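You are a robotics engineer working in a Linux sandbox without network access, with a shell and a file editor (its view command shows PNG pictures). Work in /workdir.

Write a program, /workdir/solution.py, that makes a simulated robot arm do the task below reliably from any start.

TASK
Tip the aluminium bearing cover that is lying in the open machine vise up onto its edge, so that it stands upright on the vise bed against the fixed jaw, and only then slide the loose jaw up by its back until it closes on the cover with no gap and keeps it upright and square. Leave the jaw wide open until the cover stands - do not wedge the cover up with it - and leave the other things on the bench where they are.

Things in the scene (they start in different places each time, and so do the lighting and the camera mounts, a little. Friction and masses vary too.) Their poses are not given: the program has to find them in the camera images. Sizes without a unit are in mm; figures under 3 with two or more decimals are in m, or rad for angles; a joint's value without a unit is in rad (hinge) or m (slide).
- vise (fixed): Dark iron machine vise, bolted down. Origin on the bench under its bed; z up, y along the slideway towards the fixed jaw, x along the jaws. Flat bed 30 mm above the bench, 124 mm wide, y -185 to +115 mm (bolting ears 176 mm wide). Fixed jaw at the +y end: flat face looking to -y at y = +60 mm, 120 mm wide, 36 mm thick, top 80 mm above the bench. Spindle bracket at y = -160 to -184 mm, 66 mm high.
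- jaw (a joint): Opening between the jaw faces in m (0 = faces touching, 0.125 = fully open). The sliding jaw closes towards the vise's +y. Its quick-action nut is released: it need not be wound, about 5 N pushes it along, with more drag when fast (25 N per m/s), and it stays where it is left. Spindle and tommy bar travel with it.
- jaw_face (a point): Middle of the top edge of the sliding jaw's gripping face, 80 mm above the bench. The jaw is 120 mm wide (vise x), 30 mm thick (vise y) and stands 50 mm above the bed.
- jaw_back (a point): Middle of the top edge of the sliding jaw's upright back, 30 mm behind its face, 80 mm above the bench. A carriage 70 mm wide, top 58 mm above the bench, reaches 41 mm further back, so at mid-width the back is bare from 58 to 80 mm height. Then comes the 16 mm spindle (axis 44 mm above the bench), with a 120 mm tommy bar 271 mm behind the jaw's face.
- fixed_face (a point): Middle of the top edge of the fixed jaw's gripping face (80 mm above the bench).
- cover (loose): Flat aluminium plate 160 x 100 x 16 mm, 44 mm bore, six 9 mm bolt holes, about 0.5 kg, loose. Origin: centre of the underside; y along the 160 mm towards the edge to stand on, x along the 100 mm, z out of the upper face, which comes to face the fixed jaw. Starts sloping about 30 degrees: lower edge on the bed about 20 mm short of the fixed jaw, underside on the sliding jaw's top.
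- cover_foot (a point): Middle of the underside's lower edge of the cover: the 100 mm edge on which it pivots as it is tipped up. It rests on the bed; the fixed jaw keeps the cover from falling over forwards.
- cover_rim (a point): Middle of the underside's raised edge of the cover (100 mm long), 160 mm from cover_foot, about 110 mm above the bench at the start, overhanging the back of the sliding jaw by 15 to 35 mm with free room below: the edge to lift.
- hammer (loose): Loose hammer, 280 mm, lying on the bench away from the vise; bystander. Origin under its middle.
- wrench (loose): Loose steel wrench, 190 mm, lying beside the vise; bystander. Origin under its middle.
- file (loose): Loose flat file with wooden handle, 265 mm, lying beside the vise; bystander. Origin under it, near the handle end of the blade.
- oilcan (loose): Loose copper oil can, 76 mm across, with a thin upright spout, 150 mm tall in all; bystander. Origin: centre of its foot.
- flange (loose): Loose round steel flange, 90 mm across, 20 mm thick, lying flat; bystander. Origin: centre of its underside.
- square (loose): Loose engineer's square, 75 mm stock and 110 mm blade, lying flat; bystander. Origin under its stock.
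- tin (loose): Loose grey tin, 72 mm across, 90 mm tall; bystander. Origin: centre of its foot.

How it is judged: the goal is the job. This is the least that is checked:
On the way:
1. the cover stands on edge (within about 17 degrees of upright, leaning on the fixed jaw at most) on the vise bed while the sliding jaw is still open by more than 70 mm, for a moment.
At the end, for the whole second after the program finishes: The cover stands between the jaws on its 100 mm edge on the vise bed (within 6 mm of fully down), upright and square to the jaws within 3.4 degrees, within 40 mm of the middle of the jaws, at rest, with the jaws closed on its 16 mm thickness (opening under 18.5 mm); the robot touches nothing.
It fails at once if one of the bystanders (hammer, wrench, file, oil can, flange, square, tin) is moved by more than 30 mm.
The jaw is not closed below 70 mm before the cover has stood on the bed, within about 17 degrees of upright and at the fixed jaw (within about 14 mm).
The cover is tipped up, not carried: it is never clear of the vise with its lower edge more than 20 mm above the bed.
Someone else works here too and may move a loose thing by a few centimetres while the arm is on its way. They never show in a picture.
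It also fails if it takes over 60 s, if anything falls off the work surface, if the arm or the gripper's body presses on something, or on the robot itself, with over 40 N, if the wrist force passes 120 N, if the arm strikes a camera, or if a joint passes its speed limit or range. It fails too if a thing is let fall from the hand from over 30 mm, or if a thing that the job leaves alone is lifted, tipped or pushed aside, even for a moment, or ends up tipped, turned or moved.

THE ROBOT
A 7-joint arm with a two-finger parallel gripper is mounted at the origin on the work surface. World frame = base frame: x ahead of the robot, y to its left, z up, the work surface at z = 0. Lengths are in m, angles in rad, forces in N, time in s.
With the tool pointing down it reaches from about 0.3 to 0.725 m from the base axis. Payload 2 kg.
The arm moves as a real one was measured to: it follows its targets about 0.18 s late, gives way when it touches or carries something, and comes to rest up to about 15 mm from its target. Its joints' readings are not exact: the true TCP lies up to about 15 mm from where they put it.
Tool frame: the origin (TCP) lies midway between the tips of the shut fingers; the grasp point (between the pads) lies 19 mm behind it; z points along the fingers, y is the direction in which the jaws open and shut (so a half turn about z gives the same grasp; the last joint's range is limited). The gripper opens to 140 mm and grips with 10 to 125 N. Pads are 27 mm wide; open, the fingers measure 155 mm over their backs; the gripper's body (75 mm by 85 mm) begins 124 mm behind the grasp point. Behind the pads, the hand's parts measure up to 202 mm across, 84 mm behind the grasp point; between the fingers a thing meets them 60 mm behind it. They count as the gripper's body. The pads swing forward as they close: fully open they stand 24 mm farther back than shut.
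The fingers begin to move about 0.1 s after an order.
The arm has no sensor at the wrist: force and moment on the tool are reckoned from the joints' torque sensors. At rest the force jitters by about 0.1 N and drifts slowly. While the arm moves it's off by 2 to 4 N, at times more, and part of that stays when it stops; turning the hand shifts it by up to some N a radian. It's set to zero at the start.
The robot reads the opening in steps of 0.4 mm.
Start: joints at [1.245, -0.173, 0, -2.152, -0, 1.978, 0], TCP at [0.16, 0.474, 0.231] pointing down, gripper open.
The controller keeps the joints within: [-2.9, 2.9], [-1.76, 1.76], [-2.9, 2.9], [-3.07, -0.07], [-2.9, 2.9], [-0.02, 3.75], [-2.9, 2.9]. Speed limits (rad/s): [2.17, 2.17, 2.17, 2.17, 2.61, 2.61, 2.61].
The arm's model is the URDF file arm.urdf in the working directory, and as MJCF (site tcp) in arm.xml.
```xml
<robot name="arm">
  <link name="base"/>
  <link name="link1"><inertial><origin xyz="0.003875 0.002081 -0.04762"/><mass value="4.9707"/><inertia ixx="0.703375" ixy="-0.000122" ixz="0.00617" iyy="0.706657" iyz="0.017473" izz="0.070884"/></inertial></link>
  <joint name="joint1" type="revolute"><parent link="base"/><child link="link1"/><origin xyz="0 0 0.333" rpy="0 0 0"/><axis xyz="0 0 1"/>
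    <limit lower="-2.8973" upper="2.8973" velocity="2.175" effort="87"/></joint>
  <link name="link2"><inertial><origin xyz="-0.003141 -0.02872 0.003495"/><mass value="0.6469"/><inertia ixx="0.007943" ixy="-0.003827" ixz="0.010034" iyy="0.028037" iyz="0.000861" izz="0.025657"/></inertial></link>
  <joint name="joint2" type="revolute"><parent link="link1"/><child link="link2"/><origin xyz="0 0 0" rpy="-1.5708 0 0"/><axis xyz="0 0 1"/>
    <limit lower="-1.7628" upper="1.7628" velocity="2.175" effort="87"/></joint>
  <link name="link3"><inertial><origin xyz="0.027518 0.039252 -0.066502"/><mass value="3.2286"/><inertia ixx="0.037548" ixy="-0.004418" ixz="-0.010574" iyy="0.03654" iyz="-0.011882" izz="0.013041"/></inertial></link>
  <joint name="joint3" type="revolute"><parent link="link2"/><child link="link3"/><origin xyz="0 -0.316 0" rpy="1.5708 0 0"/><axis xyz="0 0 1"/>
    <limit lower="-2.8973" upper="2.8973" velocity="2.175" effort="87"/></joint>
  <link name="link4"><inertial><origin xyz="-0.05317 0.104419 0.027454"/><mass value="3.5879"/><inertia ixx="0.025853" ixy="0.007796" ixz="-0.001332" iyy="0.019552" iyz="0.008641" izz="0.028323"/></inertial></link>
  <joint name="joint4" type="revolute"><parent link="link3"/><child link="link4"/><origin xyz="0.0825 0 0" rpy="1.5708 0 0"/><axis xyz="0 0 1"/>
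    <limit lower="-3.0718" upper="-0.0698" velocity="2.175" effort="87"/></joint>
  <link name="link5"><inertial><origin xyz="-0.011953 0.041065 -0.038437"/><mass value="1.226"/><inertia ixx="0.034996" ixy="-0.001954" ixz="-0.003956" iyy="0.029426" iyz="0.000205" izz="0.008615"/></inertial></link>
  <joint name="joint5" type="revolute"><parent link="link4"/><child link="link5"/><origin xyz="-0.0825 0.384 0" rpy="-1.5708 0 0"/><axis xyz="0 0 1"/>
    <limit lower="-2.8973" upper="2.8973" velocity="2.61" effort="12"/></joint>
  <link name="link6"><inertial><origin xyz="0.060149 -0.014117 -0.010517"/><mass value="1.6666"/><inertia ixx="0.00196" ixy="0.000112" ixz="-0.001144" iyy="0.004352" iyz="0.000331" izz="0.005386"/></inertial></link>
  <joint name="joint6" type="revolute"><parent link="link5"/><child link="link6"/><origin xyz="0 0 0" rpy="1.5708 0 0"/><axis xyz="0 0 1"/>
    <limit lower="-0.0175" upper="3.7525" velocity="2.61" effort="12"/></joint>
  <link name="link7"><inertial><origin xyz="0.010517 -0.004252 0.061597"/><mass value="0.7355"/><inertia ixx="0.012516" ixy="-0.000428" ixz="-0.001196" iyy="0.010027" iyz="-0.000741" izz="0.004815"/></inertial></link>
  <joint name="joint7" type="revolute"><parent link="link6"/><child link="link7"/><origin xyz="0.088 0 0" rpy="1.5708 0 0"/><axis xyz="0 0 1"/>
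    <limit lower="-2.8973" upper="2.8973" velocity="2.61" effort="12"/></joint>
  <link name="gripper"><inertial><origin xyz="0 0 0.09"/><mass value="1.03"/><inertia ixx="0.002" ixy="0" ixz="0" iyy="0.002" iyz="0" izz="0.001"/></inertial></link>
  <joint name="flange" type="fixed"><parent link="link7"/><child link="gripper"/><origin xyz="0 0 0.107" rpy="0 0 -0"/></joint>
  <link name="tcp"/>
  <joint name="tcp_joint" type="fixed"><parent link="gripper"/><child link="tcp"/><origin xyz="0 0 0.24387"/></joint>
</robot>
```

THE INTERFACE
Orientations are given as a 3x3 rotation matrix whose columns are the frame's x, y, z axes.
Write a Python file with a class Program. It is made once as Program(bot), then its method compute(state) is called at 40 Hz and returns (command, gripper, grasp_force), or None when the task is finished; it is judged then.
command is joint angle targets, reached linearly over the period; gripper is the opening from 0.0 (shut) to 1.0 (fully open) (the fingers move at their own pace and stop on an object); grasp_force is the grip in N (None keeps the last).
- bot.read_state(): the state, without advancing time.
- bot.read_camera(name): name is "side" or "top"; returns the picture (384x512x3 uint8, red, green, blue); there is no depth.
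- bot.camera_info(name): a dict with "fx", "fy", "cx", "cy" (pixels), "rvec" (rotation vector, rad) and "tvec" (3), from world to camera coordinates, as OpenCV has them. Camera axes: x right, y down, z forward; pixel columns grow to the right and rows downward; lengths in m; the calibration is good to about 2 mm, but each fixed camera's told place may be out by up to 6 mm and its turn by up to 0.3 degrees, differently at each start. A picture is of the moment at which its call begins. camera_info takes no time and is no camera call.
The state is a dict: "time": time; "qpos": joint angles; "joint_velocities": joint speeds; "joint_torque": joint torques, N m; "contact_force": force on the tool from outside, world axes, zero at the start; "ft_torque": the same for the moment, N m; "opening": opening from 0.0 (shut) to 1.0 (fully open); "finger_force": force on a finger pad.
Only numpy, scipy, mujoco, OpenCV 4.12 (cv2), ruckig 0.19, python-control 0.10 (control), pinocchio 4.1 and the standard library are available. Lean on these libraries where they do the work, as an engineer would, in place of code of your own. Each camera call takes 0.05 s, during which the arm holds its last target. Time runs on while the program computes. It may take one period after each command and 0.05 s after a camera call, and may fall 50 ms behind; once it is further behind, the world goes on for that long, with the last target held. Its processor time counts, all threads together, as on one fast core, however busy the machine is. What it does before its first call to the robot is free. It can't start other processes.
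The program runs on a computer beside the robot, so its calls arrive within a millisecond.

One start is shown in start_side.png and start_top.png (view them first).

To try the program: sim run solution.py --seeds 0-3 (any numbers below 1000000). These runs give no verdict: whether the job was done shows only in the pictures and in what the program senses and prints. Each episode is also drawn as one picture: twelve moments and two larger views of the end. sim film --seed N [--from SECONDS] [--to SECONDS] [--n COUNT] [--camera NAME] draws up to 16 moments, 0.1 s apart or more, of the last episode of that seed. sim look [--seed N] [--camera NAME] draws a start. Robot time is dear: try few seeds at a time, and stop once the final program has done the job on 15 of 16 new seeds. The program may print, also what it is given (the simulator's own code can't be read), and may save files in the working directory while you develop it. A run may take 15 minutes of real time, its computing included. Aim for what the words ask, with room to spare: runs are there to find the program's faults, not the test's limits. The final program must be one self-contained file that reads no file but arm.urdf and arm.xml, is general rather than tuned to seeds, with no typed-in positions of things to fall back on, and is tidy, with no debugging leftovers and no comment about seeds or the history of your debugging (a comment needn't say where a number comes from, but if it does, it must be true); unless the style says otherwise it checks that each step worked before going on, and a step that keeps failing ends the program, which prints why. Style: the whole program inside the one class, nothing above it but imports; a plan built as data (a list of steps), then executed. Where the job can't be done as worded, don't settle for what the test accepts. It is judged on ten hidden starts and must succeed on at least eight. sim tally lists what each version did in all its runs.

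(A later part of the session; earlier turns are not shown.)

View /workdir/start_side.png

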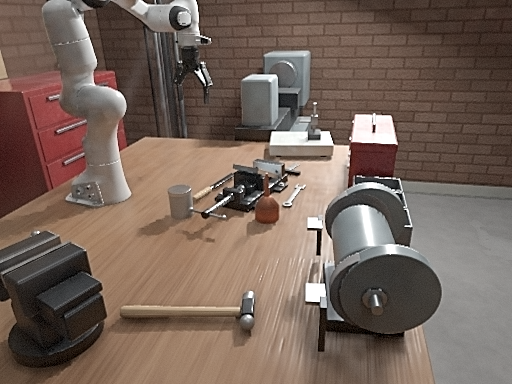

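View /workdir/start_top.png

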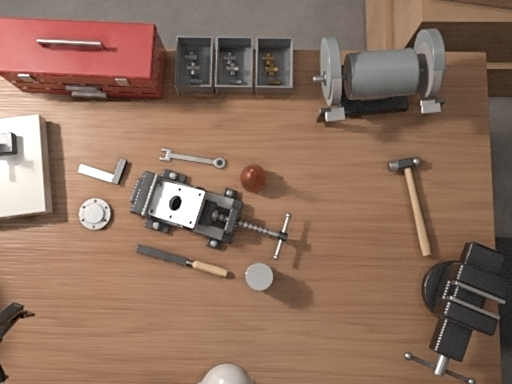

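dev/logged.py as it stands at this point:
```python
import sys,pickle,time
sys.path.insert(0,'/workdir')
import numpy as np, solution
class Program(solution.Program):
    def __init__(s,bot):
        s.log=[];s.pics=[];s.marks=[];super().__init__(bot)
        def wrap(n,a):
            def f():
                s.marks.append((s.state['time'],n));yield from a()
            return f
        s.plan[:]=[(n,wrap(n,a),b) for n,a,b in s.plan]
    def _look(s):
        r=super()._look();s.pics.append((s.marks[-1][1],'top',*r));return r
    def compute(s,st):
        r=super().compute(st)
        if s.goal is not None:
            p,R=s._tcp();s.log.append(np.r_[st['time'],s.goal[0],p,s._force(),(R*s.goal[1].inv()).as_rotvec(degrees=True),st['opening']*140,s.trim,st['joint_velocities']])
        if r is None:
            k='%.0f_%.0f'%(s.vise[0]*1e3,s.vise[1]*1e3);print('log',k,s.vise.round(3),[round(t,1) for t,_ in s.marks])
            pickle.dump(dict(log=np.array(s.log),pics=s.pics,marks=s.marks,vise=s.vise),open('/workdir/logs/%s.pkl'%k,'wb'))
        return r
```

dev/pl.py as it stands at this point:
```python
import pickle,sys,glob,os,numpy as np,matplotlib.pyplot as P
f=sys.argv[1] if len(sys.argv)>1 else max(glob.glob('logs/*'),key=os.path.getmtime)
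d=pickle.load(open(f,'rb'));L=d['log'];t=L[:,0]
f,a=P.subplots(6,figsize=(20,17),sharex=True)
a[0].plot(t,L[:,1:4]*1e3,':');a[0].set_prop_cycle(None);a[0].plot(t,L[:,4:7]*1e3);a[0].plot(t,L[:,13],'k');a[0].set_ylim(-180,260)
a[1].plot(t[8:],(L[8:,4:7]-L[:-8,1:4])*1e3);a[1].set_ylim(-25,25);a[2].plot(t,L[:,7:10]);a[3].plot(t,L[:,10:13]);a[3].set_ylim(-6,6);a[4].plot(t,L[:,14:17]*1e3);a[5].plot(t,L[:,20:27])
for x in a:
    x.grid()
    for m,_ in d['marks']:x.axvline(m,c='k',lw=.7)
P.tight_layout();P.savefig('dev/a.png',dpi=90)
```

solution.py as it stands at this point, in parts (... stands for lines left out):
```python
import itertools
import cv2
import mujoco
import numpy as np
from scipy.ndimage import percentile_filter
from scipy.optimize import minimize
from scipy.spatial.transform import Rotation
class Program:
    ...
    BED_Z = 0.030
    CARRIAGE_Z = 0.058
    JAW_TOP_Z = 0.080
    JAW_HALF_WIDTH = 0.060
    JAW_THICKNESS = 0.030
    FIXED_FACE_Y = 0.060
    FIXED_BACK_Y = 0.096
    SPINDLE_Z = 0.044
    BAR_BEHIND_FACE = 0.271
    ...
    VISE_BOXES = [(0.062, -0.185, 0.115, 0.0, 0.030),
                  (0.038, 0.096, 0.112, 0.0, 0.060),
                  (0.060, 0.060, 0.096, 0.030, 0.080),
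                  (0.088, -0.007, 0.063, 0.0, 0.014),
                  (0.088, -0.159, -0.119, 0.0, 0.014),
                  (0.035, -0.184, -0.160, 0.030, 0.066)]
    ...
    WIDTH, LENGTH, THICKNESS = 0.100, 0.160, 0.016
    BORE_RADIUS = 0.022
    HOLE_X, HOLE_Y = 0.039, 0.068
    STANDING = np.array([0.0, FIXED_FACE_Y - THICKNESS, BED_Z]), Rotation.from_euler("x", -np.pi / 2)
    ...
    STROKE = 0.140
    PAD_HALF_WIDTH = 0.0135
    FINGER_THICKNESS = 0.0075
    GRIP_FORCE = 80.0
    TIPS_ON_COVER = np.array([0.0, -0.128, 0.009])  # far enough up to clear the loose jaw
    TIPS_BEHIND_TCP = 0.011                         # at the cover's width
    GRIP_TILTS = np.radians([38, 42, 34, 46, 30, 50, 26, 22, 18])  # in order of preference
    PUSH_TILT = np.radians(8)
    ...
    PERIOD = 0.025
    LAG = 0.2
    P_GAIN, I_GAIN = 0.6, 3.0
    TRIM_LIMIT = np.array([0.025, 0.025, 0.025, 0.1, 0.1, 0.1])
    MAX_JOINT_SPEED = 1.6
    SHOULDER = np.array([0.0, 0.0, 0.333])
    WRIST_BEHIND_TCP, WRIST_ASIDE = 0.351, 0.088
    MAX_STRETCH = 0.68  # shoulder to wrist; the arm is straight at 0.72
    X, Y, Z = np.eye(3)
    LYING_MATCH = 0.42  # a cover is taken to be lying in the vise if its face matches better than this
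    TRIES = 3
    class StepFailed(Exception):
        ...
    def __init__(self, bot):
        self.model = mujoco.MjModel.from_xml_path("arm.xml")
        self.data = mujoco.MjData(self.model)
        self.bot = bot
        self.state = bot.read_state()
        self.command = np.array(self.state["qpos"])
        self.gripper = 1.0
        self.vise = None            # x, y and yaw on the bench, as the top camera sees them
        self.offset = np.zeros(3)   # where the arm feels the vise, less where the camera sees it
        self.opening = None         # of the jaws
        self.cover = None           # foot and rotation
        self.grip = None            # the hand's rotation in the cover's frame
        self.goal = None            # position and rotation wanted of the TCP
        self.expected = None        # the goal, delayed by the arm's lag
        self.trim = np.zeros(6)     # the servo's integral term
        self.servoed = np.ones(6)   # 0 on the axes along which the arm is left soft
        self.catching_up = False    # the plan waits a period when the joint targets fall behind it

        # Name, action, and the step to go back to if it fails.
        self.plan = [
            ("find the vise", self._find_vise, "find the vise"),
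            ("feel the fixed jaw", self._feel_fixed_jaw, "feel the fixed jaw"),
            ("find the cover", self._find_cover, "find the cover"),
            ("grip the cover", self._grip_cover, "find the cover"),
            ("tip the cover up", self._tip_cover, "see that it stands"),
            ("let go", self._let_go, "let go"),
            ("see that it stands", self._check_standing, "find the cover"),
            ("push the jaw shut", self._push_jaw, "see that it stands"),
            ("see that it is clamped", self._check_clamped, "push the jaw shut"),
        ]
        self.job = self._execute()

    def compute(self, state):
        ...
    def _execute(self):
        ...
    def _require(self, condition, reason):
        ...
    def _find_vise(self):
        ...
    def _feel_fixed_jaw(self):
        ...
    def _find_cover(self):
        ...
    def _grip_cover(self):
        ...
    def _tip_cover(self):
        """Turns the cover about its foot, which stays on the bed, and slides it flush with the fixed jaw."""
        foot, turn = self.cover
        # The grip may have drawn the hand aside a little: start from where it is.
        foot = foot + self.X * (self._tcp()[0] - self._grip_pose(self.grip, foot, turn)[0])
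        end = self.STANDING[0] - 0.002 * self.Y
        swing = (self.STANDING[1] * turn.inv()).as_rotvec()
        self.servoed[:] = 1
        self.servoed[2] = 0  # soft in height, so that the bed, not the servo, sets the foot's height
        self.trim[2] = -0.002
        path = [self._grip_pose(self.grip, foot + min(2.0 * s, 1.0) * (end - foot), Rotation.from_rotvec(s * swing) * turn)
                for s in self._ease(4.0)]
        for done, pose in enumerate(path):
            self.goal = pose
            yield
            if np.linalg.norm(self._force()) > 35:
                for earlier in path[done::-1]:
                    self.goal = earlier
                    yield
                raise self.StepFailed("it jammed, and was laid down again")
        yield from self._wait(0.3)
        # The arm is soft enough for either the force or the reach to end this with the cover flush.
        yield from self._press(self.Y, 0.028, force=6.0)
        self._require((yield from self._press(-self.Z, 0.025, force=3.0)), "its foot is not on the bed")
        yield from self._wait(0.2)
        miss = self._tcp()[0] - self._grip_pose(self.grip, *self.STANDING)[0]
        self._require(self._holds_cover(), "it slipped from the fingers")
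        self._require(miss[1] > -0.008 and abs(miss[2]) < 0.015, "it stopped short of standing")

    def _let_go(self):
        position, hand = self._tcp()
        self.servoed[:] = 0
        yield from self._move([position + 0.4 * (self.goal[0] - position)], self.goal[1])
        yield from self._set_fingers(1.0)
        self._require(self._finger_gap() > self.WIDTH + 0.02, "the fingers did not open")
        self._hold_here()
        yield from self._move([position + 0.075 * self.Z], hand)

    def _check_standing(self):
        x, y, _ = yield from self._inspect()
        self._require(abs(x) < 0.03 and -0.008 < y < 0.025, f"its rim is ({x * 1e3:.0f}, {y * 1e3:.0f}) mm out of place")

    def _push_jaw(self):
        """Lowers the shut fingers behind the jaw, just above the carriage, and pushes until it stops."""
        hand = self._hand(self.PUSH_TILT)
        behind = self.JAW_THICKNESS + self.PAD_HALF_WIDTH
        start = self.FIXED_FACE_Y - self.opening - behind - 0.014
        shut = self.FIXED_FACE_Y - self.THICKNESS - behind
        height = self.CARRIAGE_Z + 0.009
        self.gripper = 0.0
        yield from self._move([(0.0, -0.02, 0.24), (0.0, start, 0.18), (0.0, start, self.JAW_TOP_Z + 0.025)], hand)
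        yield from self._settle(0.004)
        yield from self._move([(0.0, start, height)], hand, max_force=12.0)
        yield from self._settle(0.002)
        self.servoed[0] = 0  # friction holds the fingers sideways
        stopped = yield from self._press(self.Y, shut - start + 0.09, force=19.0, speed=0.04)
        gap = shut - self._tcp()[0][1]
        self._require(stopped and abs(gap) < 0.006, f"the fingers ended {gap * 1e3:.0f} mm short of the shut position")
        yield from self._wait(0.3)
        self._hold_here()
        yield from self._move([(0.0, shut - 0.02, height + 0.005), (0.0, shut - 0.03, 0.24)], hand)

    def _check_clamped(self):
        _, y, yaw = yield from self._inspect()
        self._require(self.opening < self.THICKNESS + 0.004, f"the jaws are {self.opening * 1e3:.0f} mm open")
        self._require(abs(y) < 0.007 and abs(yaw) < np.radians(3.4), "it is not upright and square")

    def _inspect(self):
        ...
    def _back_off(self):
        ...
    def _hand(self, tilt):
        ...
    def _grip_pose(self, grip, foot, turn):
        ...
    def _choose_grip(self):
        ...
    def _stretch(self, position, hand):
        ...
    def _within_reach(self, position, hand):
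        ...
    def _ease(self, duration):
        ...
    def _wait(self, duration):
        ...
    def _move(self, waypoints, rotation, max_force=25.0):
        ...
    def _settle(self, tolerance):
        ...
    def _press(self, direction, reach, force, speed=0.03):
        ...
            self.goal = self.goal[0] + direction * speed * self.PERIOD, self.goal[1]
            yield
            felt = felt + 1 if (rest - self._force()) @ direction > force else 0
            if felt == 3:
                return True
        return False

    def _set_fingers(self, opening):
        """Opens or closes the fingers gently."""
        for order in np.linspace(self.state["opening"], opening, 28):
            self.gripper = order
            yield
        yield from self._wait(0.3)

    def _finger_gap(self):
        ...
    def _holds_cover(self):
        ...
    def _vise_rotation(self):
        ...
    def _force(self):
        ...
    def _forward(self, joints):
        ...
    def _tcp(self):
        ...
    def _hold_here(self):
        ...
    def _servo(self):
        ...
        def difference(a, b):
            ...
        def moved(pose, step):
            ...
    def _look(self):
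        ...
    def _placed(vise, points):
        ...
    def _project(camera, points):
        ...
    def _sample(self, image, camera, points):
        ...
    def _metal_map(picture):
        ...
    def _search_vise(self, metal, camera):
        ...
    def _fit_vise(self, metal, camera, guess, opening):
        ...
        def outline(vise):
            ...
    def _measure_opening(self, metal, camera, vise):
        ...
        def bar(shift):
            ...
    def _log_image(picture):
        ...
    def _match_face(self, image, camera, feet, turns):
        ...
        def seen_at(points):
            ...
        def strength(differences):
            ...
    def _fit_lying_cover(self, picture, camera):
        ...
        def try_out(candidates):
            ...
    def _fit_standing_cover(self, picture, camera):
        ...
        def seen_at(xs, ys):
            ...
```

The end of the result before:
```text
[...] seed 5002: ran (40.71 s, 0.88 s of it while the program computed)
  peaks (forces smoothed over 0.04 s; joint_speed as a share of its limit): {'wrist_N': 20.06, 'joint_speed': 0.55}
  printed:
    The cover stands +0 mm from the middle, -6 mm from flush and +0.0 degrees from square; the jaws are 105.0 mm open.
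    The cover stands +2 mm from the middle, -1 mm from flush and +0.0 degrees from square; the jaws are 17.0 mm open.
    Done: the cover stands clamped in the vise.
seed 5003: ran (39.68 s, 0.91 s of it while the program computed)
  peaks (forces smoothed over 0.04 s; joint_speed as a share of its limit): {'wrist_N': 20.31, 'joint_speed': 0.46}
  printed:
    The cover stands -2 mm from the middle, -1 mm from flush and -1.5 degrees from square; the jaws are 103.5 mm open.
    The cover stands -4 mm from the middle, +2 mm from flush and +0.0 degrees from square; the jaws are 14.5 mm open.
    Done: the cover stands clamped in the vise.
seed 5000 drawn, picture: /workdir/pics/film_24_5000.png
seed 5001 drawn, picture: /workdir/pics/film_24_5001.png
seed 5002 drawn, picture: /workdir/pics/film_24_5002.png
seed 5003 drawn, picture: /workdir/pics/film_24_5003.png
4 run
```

```bash
cd /workdir; sim run dev/logged.py --seeds 5002; cat > dev/pl2.py <<'E'
import pickle,sys,glob,os,numpy as np,matplotlib.pyplot as P
fs=sorted(glob.glob('logs/*'),key=os.path.getmtime)[::-1][:3]
f,A=P.subplots(4,3,figsize=(20,14))
for a,fn in zip(A.T,fs):
    d=pickle.load(open(fn,'rb'));L=d['log'];t0=[m for m,n in d['marks'] if n.startswith('tip')][-1];L=L[(L[:,0]>t0-1)&(L[:,0]<t0+8)];t=L[:,0]-t0
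    a[0].plot(t,L[:,2]*1e3,':',t,L[:,5]*1e3,t,L[:,13]-50);a[0].set_ylim(30,80);a[0].set_title(fn)
    a[1].plot(t,L[:,3]*1e3,':',t,L[:,6]*1e3);a[1].set_ylim(125,160);a[2].plot(t,L[:,7:10]);a[3].plot(t,L[:,10:13]);a[3].set_ylim(-2,2)
    for x in a:x.grid()
P.tight_layout();P.savefig('dev/a.png',dpi=85)
E
python dev/pl2.py
```

View /workdir/dev/a.png

```text
seed 5002: ran (40.71 s, 0.88 s of it while the program computed)
  peaks (forces smoothed over 0.04 s; joint_speed as a share of its limit): {'wrist_N': 20.06, 'joint_speed': 0.55}
  printed:
    The cover stands +0 mm from the middle, -6 mm from flush and +0.0 degrees from square; the jaws are 105.0 mm open.
    The cover stands +2 mm from the middle, -1 mm from flush and +0.0 degrees from square; the jaws are 17.0 mm open.
    Done: the cover stands clamped in the vise.
    log 551_125 [ 0.551  0.125 -0.272] [0.0, 0.0, 12.1, 14.1, 18.1, 24.0, 26.7, 28.2, 37.4]
seed 5002 drawn, picture: /workdir/pics/film_25_5002.png
1 run
```

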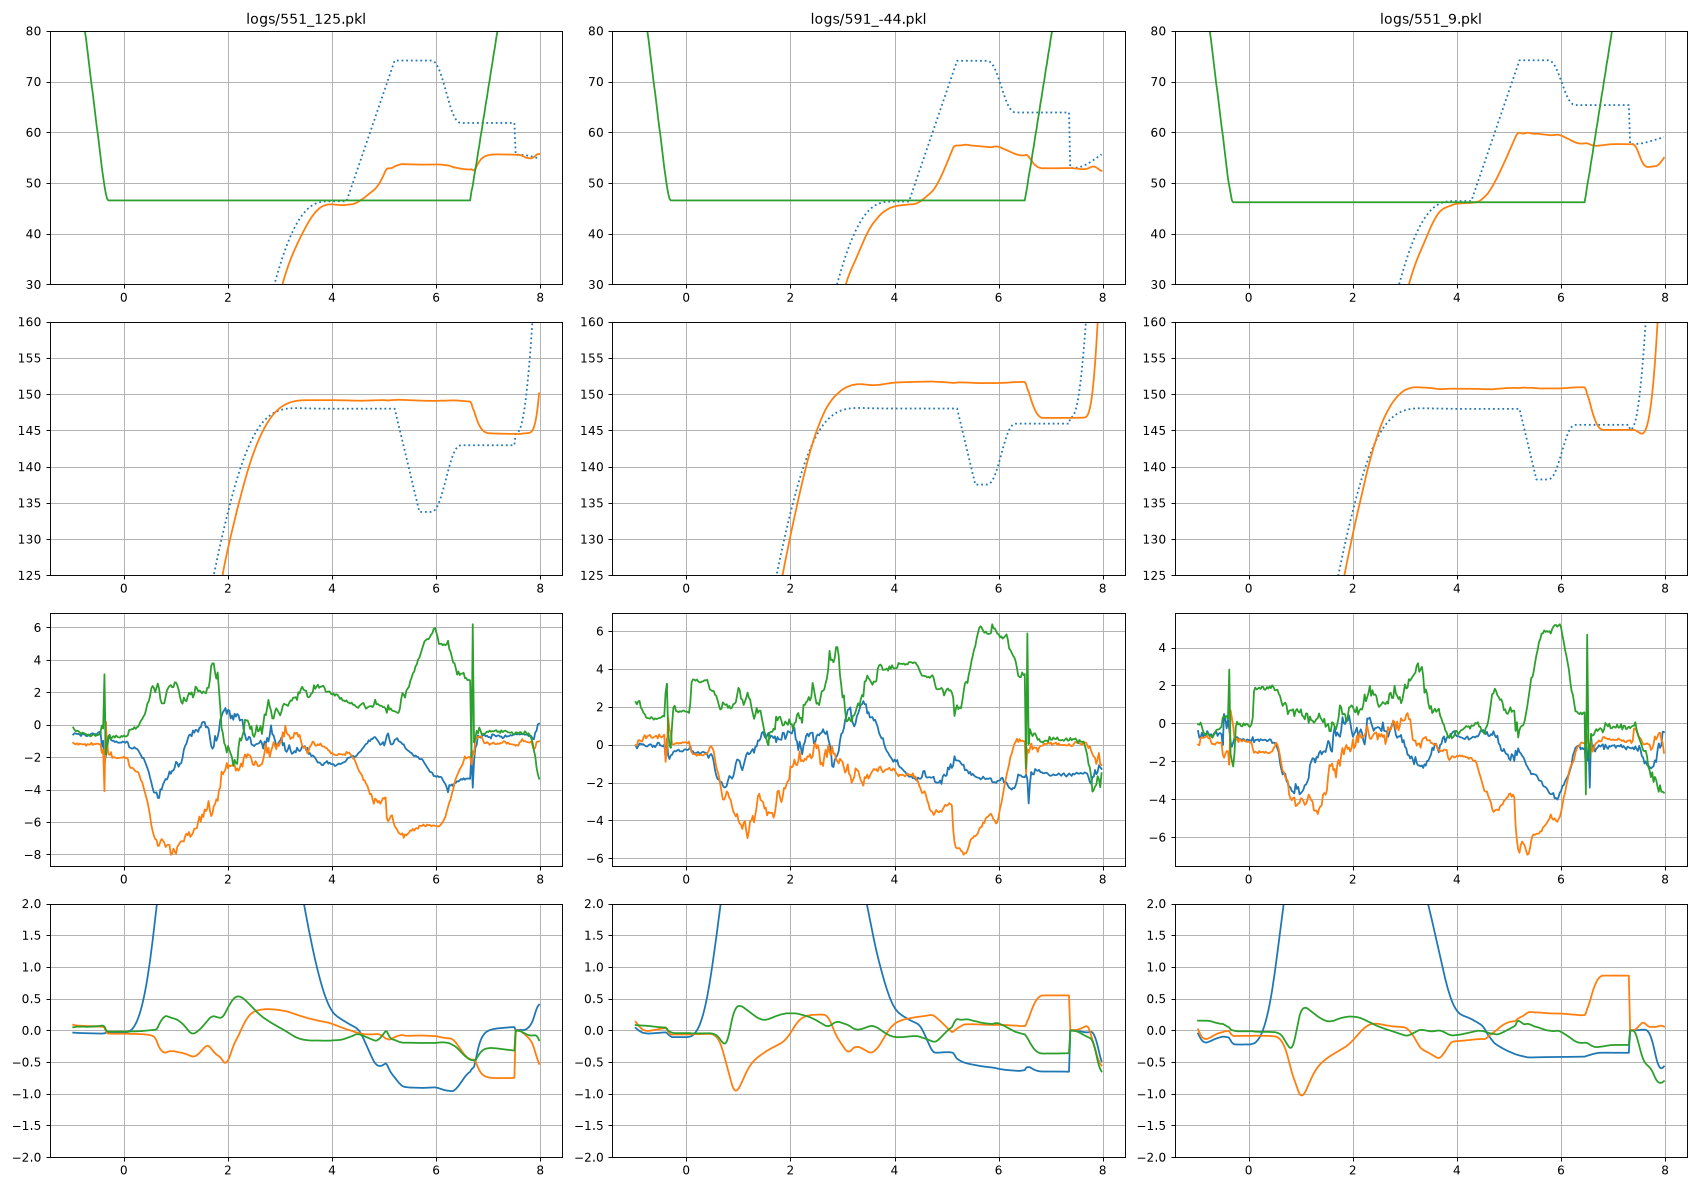

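```bash
cd /workdir; python - <<'E'
s=open('solution.py').read()
def R(a,b):
    global s
    assert s.count(a)==1,a
    s=s.replace(a,b)
R('''        yield from self._move([position + 0.4 * (self.goal[0]''','''        # Ease the pressure first: as the grip loosens, it would lever the foot away from the fixed jaw.
        yield from self._move([position + 0.25 * (self.goal[0]''')
R('''            ("push the jaw shut", self._push_jaw,''','''            ("push the cover flush", self._push_cover_flush, "see that it stands"),
            ("push the jaw shut", self._push_jaw,''')
R('''        self.grip = None ''','''        self.flush = False          # whether the cover was seen standing against the fixed jaw
        self.grip = None ''')
a=s.index("    def _push_jaw");b=s.index("    def _check_clamped")
s=s[:a].rstrip()+'''
        self.flush = abs(y) < 0.0035

    def _push_cover_flush(self):
        """If the cover stands off the fixed jaw, pushes it home below the jaw's top, where it cannot topple."""
        if self.flush:
            return
        hand = self._hand(2 * self.PUSH_TILT)
        home = self.FIXED_FACE_Y - self.THICKNESS - self.PAD_HALF_WIDTH
        yield from self._push((0.0, home - 0.03, self.BED_Z + 0.022), home, hand, force=8.0)
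        yield from self._move([(0.0, home - 0.02, self.BED_Z + 0.03), (0.0, home - 0.04, self.JAW_TOP_Z + 0.04)], hand)

    def _push_jaw(self):
        """Pushes the jaw by its back, just above the carriage, until it stops on the cover."""
        hand = self._hand(self.PUSH_TILT)
        behind = self.JAW_THICKNESS + self.PAD_HALF_WIDTH
        start = self.FIXED_FACE_Y - self.opening - behind - 0.014
        shut = self.FIXED_FACE_Y - self.THICKNESS - behind
        height = self.CARRIAGE_Z + 0.009
        yield from self._push((0.0, start, height), shut, hand, force=19.0)
        yield from self._move([(0.0, shut - 0.02, height + 0.005), (0.0, shut - 0.03, 0.24)], hand)

'''+s[b:]
R('''    def _set_fingers(''','''    def _push(self, start, end_y, hand, force):
        """Lowers the shut fingers to a start behind the standing cover and pushes towards it. They must stop at end_y."""
        x, y, _ = start
        self.gripper = 0.0
        way = [(x, y, self.JAW_TOP_Z + 0.025)]
        if self.goal[0][2] > self.BED_Z + self.LENGTH:
            way = [(x, -0.02, 0.24), (x, y, 0.18)] + way  # over the cover
        yield from self._move(way, hand)
        yield from self._settle(0.004)
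        yield from self._move([start], hand, max_force=12.0)
        yield from self._settle(0.002)
        self.servoed[0] = 0  # friction holds the fingers sideways
        stopped = yield from self._press(self.Y, end_y - y + 0.09, force, speed=0.04)
        short = end_y - self._tcp()[0][1]
        self._require(stopped and abs(short) < 0.006, f"the fingers ended {short * 1e3:.0f} mm short")
        yield from self._wait(0.3)
        self._hold_here()

    def _set_fingers(''')
R("-0.008 < y < 0.025","-0.015 < y < 0.025")
open('solution.py','w').write(s)
E
cat > dev/gap.py <<'E'
import sys
sys.path.insert(0,'/workdir/dev')
import numpy as np, logged
class Program(logged.Program):
    def _press(s,d,reach,force,speed=.03):
        if reach==0.028: return False
        return (yield from super()._press(d,reach,force,speed))
    def _push_cover_flush(s):
        yield from super()._push_cover_flush()
        print('after nudge',s.state['time'])
E
sim run dev/gap.py --seeds 135; python dev/pl.py; sim run solution.py --seeds 5002
```

View /workdir/dev/a.png

```text
seed 135: ran (45.56 s, 0.91 s of it while the program computed)
  peaks (forces smoothed over 0.04 s; joint_speed as a share of its limit): {'wrist_N': 20.04, 'joint_speed': 0.61}
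  printed:
    The cover stands -6 mm from the middle, -11 mm from flush and +0.0 degrees from square; the jaws are 102.0 mm open.
    after nudge 33.575
    The cover stands -6 mm from the middle, +1 mm from flush and +1.5 degrees from square; the jaws are 14.0 mm open.
    Done: the cover stands clamped in the vise.
    log 551_9 [0.551 0.009 0.392] [0.0, 0.0, 12.6, 14.6, 18.3, 23.1, 25.7, 27.2, 33.6, 42.2]
seed 135 drawn, picture: /workdir/pics/film_26_135.png
1 run
seed 5002: ran (46.53 s, 0.92 s of it while the program computed)
  peaks (forces smoothed over 0.04 s; joint_speed as a share of its limit): {'wrist_N': 24.48, 'joint_speed': 0.59}
  printed:
    The cover stands +2 mm from the middle, -5 mm from flush and +0.0 degrees from square; the jaws are 105.0 mm open.
    The cover stands +2 mm from the middle, -1 mm from flush and +0.0 degrees from square; the jaws are 16.5 mm open.
    Done: the cover stands clamped in the vise.
seed 5002 drawn, picture: /workdir/pics/film_27_5002.png
1 run
```

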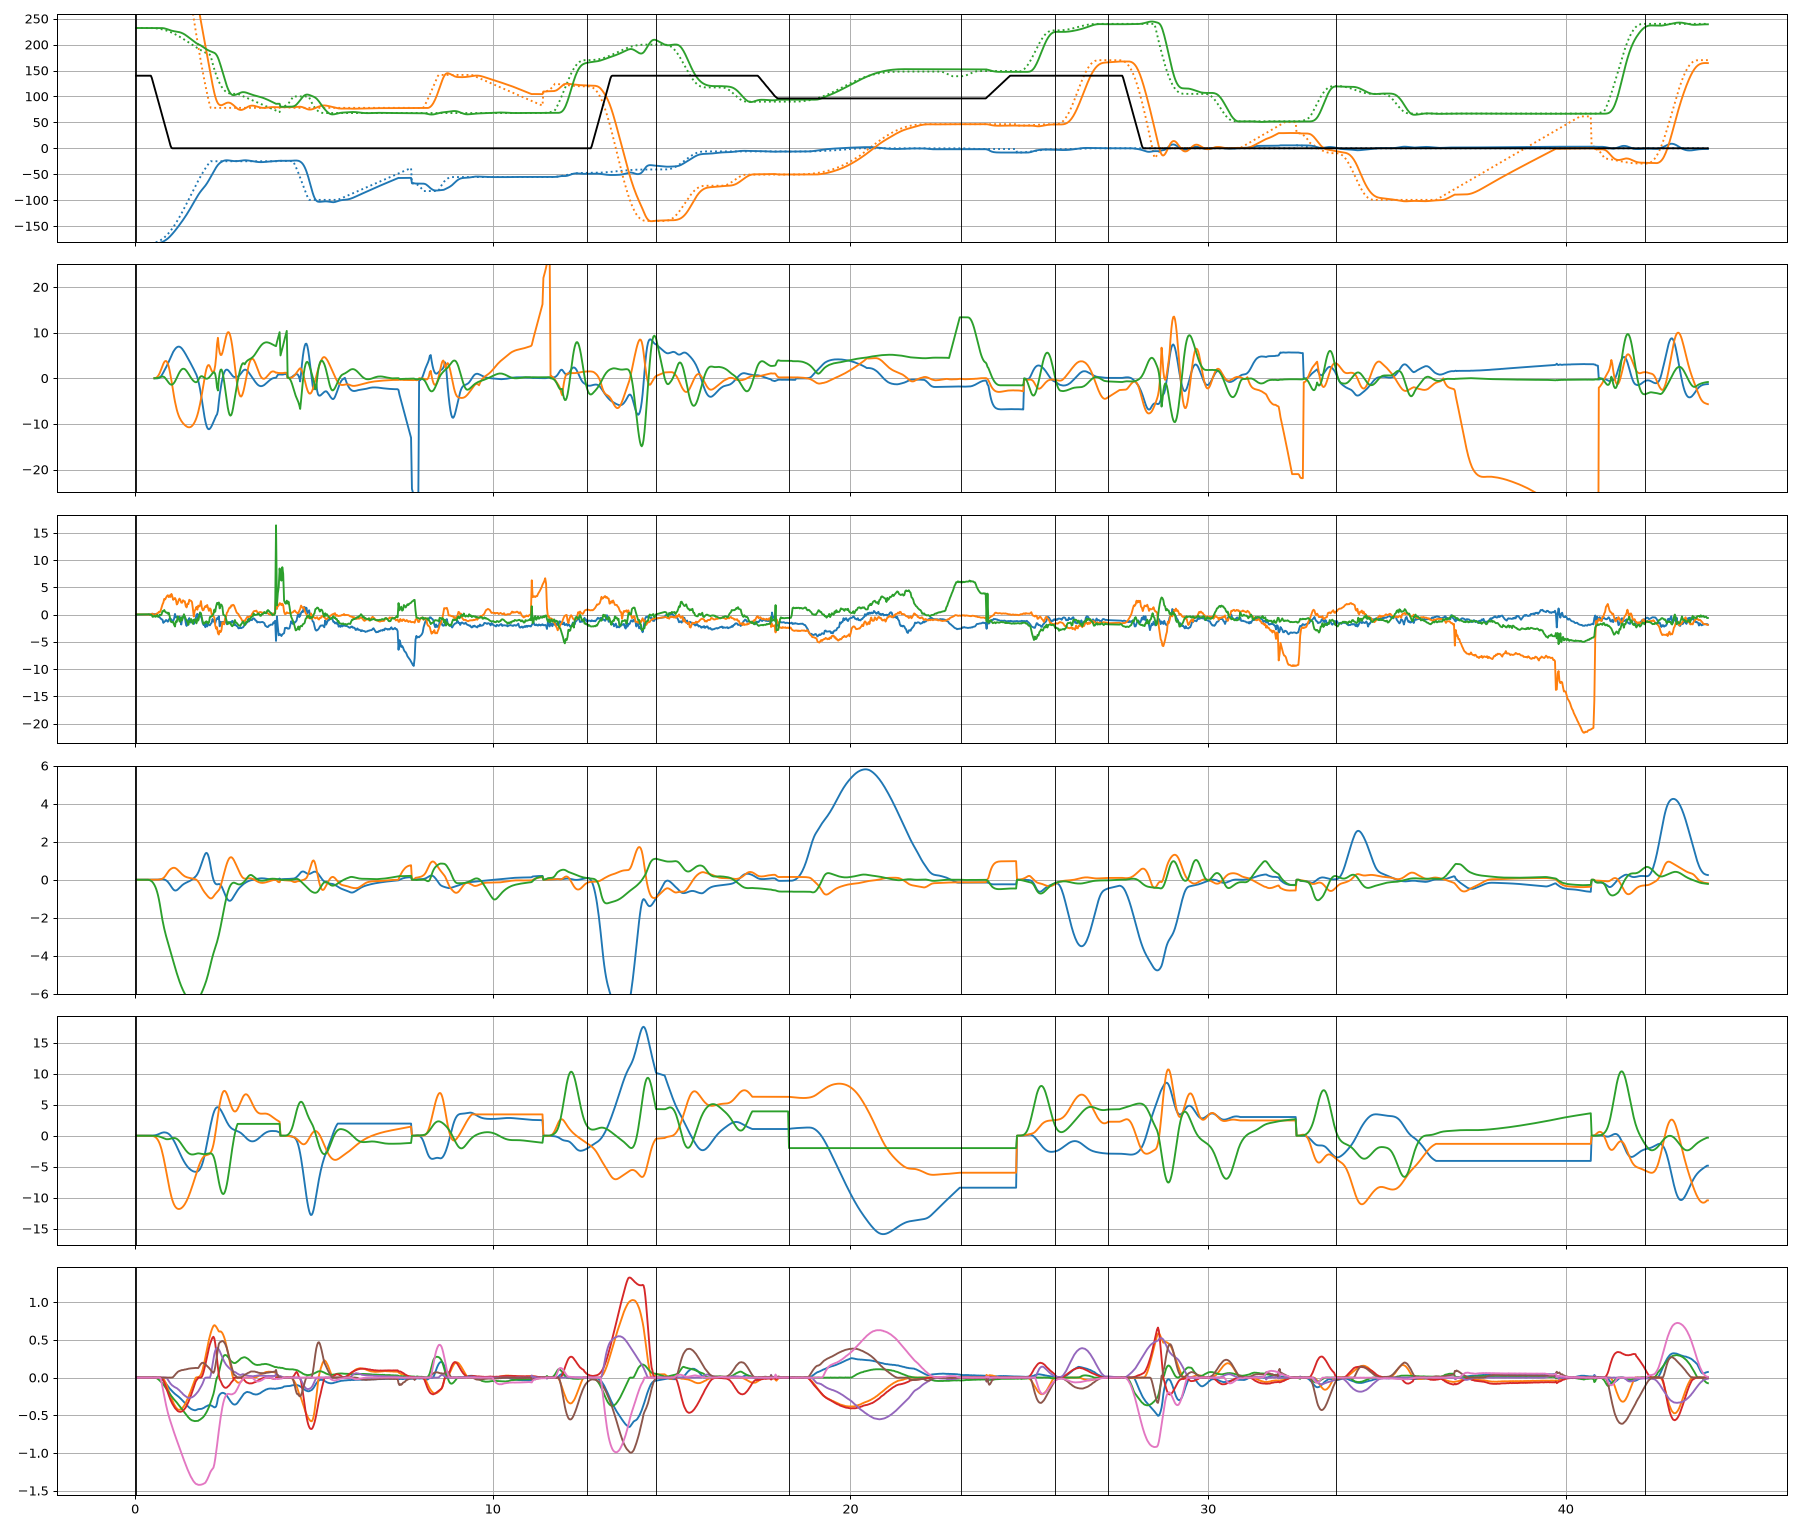

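```bash
cd /workdir; python - <<'E'
s=open('solution.py').read()
def R(a,b):
    global s
    assert s.count(a)==1,a
    s=s.replace(a,b)
R("[(x, -0.02, 0.24), (x, y, 0.18)]","[(x, -0.025, 0.24), (x, y - 0.025, 0.17)]")
R("(0.0, home - 0.03, self.BED_Z + 0.022)","(0.0, home - 0.033, self.BED_Z + 0.022)")
R("first: as the grip loosens, it would lever the foot away from the fixed jaw.","first, so that the arm does not spring as the grip loosens.")
R("The arm is soft enough for either the force or the reach to end this with the cover flush.","The jaw need not be felt here: a gap that is left is seen and closed later.")
R("and slides it flush with the fixed jaw.","and slides it up to the fixed jaw.")
open('solution.py','w').write(s)
E
sim run solution.py --seeds 6000-6003 | grep -v drawn
```

```text
seed 6000: ran (41.56 s, 0.83 s of it while the program computed)
  peaks (forces smoothed over 0.04 s; joint_speed as a share of its limit): {'wrist_N': 21.14, 'joint_speed': 0.49}
  printed:
    The cover stands +2 mm from the middle, +0 mm from flush and -1.5 degrees from square; the jaws are 104.5 mm open.
    The cover stands +2 mm from the middle, +0 mm from flush and -1.5 degrees from square; the jaws are 16.0 mm open.
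    Done: the cover stands clamped in the vise.
seed 6001: ran (40.52 s, 0.92 s of it while the program computed)
  peaks (forces smoothed over 0.04 s; joint_speed as a share of its limit): {'wrist_N': 19.19, 'joint_speed': 0.46}
  printed:
    The cover stands -2 mm from the middle, -2 mm from flush and +0.0 degrees from square; the jaws are 106.5 mm open.
    The cover stands -2 mm from the middle, +0 mm from flush and +1.5 degrees from square; the jaws are 16.5 mm open.
    Done: the cover stands clamped in the vise.
seed 6002: ran (40.81 s, 0.88 s of it while the program computed)
  peaks (forces smoothed over 0.04 s; joint_speed as a share of its limit): {'wrist_N': 19.56, 'joint_speed': 0.46}
  printed:
    The cover stands -4 mm from the middle, -2 mm from flush and +0.0 degrees from square; the jaws are 105.0 mm open.
    The cover stands -6 mm from the middle, +1 mm from flush and +0.0 degrees from square; the jaws are 14.5 mm open.
    Done: the cover stands clamped in the vise.
seed 6003: ran (40.89 s, 0.84 s of it while the program computed)
  peaks (forces smoothed over 0.04 s; joint_speed as a share of its limit): {'wrist_N': 19.56, 'joint_speed': 0.48}
  printed:
    The cover stands -2 mm from the middle, -3 mm from flush and -1.5 degrees from square; the jaws are 107.0 mm open.
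    The cover stands -2 mm from the middle, -1 mm from flush and +1.5 degrees from square; the jaws are 16.0 mm open.
    Done: the cover stands clamped in the vise.
4 run
```

```bash
cd /workdir; sim run solution.py --seeds 6004-6007 | grep -v drawn;  sim run solution.py --seeds 6008-6011 | grep -v drawn
```

```text
seed 6004: ran (46.08 s, 0.81 s of it while the program computed)
  peaks (forces smoothed over 0.04 s; joint_speed as a share of its limit): {'wrist_N': 19.71, 'joint_speed': 0.47}
  printed:
    The cover stands +0 mm from the middle, -5 mm from flush and -1.5 degrees from square; the jaws are 102.5 mm open.
    The cover stands +0 mm from the middle, -1 mm from flush and +0.0 degrees from square; the jaws are 15.5 mm open.
    Done: the cover stands clamped in the vise.
seed 6005: ran (40.78 s, 0.8 s of it while the program computed)
  peaks (forces smoothed over 0.04 s; joint_speed as a share of its limit): {'wrist_N': 18.52, 'joint_speed': 0.46}
  printed:
    The cover stands -4 mm from the middle, -1 mm from flush and +0.0 degrees from square; the jaws are 104.5 mm open.
    The cover stands -4 mm from the middle, +0 mm from flush and +0.0 degrees from square; the jaws are 15.0 mm open.
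    Done: the cover stands clamped in the vise.
seed 6006: ran (40.57 s, 0.82 s of it while the program computed)
  peaks (forces smoothed over 0.04 s; joint_speed as a share of its limit): {'wrist_N': 18.3, 'joint_speed': 0.45}
  printed:
    The cover stands -4 mm from the middle, -1 mm from flush and +0.0 degrees from square; the jaws are 102.0 mm open.
    The cover stands -6 mm from the middle, +0 mm from flush and +0.0 degrees from square; the jaws are 15.0 mm open.
    Done: the cover stands clamped in the vise.
seed 6007: ran (40.04 s, 0.77 s of it while the program computed)
  peaks (forces smoothed over 0.04 s; joint_speed as a share of its limit): {'wrist_N': 19.71, 'joint_speed': 0.44}
  printed:
    The cover stands +0 mm from the middle, -2 mm from flush and +0.0 degrees from square; the jaws are 103.0 mm open.
    The cover stands -2 mm from the middle, +2 mm from flush and +0.0 degrees from square; the jaws are 14.0 mm open.
    Done: the cover stands clamped in the vise.
4 run
seed 6008: ran (46.51 s, 0.86 s of it while the program computed)
  peaks (forces smoothed over 0.04 s; joint_speed as a share of its limit): {'wrist_N': 20.23, 'joint_speed': 0.56}
  printed:
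    The cover stands -4 mm from the middle, -4 mm from flush and -1.5 degrees from square; the jaws are 105.0 mm open.
    The cover stands -4 mm from the middle, -1 mm from flush and +0.0 degrees from square; the jaws are 16.0 mm open.
    Done: the cover stands clamped in the vise.
seed 6009: ran (46.9 s, 0.88 s of it while the program computed)
  peaks (forces smoothed over 0.04 s; joint_speed as a share of its limit): {'wrist_N': 20.83, 'joint_speed': 0.53}
  printed:
    The cover stands -6 mm from the middle, -4 mm from flush and -1.5 degrees from square; the jaws are 108.0 mm open.
    The cover stands -6 mm from the middle, -1 mm from flush and +0.0 degrees from square; the jaws are 17.0 mm open.
    Done: the cover stands clamped in the vise.
seed 6010: ran (40.82 s, 0.92 s of it while the program computed)
  peaks (forces smoothed over 0.04 s; joint_speed as a share of its limit): {'wrist_N': 20.11, 'joint_speed': 0.46}
  printed:
    The cover stands +0 mm from the middle, -2 mm from flush and -1.5 degrees from square; the jaws are 104.5 mm open.
    The cover stands +0 mm from the middle, +1 mm from flush and +0.0 degrees from square; the jaws are 16.0 mm open.
    Done: the cover stands clamped in the vise.
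seed 6011: ran (41.53 s, 0.86 s of it while the program computed)
  peaks (forces smoothed over 0.04 s; joint_speed as a share of its limit): {'wrist_N': 22.05, 'joint_speed': 0.48}
  printed:
    The cover stands +0 mm from the middle, +1 mm from flush and +0.0 degrees from square; the jaws are 104.5 mm open.
    The cover stands +0 mm from the middle, +1 mm from flush and +0.0 degrees from square; the jaws are 15.0 mm open.
    Done: the cover stands clamped in the vise.
4 run
```

```bash
cd /workdir; sim run solution.py --seeds 6012-6015 | grep -v drawn; sim tally; python - <<'E'
import cv2,glob,numpy as np
T=[];S=[]
for s in range(6000,6016):
    im=cv2.imread(glob.glob('pics/film_*_%d.png'%s)[0])
    a=cv2.resize(im[0:225,0:300],(600,450),interpolation=cv2.INTER_CUBIC)[150:400,180:420];b=im[675:,600:][150:400,180:420]
    T.append(np.hstack([a,b]))
cv2.imwrite('dev/a.png',np.vstack([np.hstack(T[j:j+4]) for j in range(0,16,4)]))
E
sim film --seed 6009 --from 17 --to 44 --n 16 --camera side; python -m pyflakes solution.py; awk 'length>130' solution.py; grep -n "print(" solution.py
```

View /workdir/dev/a.png

```text
seed 6012: ran (40.32 s, 0.92 s of it while the program computed)
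  peaks (forces smoothed over 0.04 s; joint_speed as a share of its limit): {'wrist_N': 19.58, 'joint_speed': 0.46}
  printed:
    The cover stands -4 mm from the middle, -2 mm from flush and +0.0 degrees from square; the jaws are 105.0 mm open.
    The cover stands -2 mm from the middle, -1 mm from flush and +1.5 degrees from square; the jaws are 16.0 mm open.
    Done: the cover stands clamped in the vise.
seed 6013: ran (40.59 s, 0.89 s of it while the program computed)
  peaks (forces smoothed over 0.04 s; joint_speed as a share of its limit): {'wrist_N': 19.31, 'joint_speed': 0.47}
  printed:
    The cover stands +0 mm from the middle, -1 mm from flush and -1.5 degrees from square; the jaws are 101.0 mm open.
    The cover stands +0 mm from the middle, +1 mm from flush and +0.0 degrees from square; the jaws are 14.0 mm open.
    Done: the cover stands clamped in the vise.
seed 6014: ran (42.8 s, 0.9 s of it while the program computed)
  peaks (forces smoothed over 0.04 s; joint_speed as a share of its limit): {'wrist_N': 21.28, 'joint_speed': 0.5}
  printed:
    The cover stands -2 mm from the middle, -2 mm from flush and +0.0 degrees from square; the jaws are 107.0 mm open.
    The cover stands -2 mm from the middle, -1 mm from flush and +0.0 degrees from square; the jaws are 17.0 mm open.
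    Done: the cover stands clamped in the vise.
seed 6015: ran (40.83 s, 0.88 s of it while the program computed)
  peaks (forces smoothed over 0.04 s; joint_speed as a share of its limit): {'wrist_N': 18.98, 'joint_speed': 0.45}
  printed:
    The cover stands +0 mm from the middle, -2 mm from flush and +0.0 degrees from square; the jaws are 104.5 mm open.
    The cover stands +0 mm from the middle, -1 mm from flush and +1.5 degrees from square; the jaws are 16.5 mm open.
    Done: the cover stands clamped in the vise.
4 run
version 1, dev/cap.py: 8 runs, on seeds 0-7; peak wrist force 0 N, highest fall 0 mm, largest shift of a thing to be left alone 0 mm
version 2, dev/exp1.py: 1 runs, on seeds 0; peak wrist force 16 N, highest fall 0 mm, largest shift of a thing to be left alone 0 mm
version 3, dev/logged.py: 8 runs, on seeds 0-7; peak wrist force 25 N, highest fall 0 mm, largest shift of a thing to be left alone 0 mm
version 4, dev/upset.py: 1 runs, on seeds 113; peak wrist force 20 N, highest fall 0 mm, largest shift of a thing to be left alone 0 mm
version 5, dev/stale.py: 1 runs, on seeds 135; peak wrist force 20 N, highest fall 0 mm, largest shift of a thing to be left alone 0 mm
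version 6, dev/logged.py: 2 runs, on seeds 120,5002; peak wrist force 21 N, highest fall 0 mm, largest shift of a thing to be left alone 0 mm
version 7, solution.py: 4 runs, on seeds 5000-5003; peak wrist force 20 N, highest fall 0 mm, largest shift of a thing to be left alone 0 mm
version 8, dev/gap.py: 1 runs, on seeds 135; peak wrist force 20 N, highest fall 0 mm, largest shift of a thing to be left alone 0 mm
version 9, solution.py: 1 runs, on seeds 5002; peak wrist force 24 N, highest fall 0 mm, largest shift of a thing to be left alone 0 mm
version 10, solution.py as it stands: 16 runs, on seeds 6000-6015; peak wrist force 22 N, highest fall 0 mm, largest shift of a thing to be left alone 0 mm
picture: /workdir/pics/part_2_6009.png
130:                print(f"Could not {name}: {reason}.")
133:                    print(f"Giving up: '{name}' failed {self.TRIES} times.")
136:        print("Done: the cover stands clamped in the vise.")
287:        print(f"The cover stands {x * 1e3:+.0f} mm from the middle, {y * 1e3:+.0f} mm from flush and "
```

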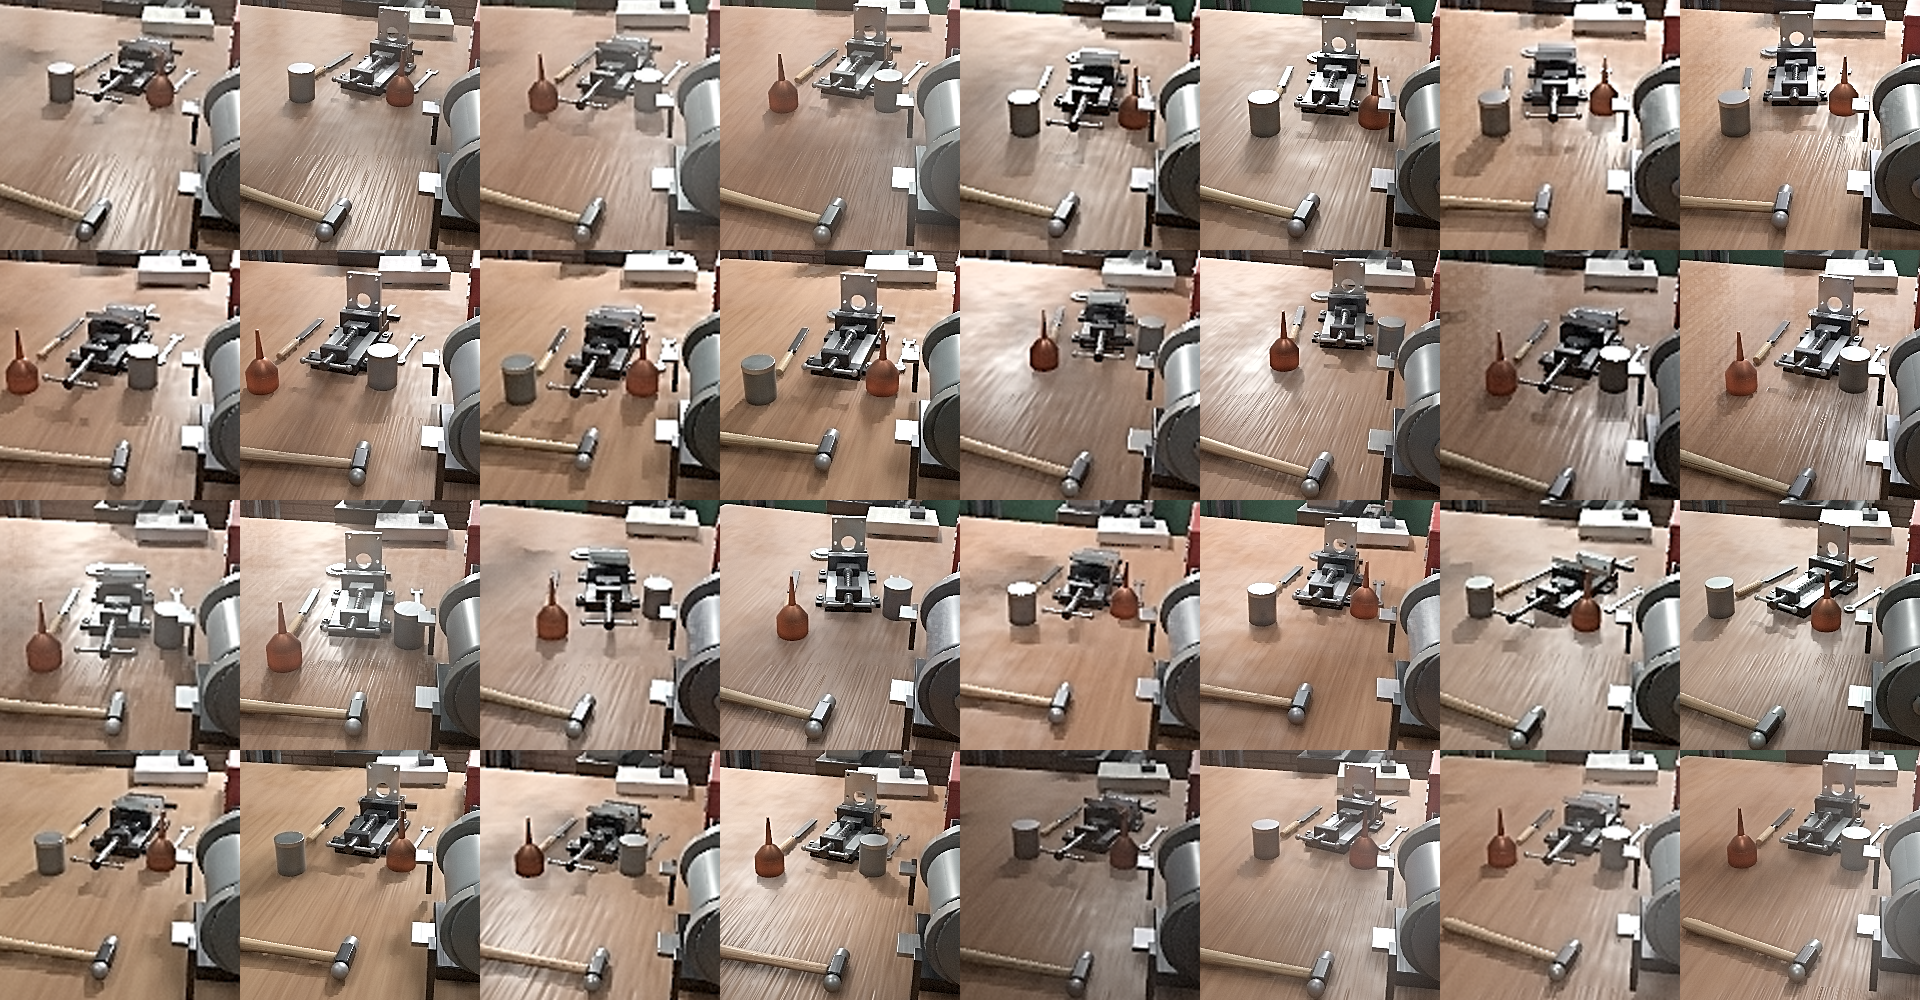

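View /workdir/pics/part_2_6009.png

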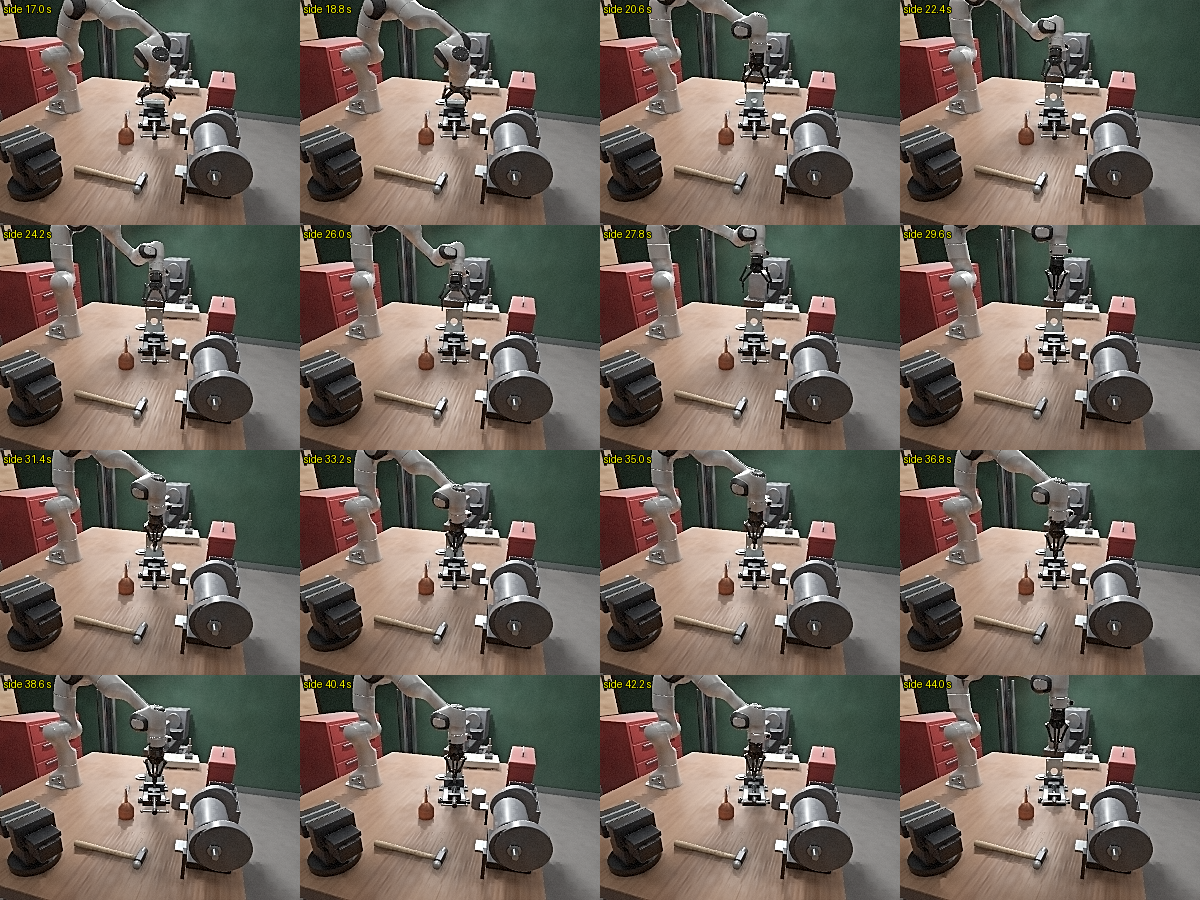

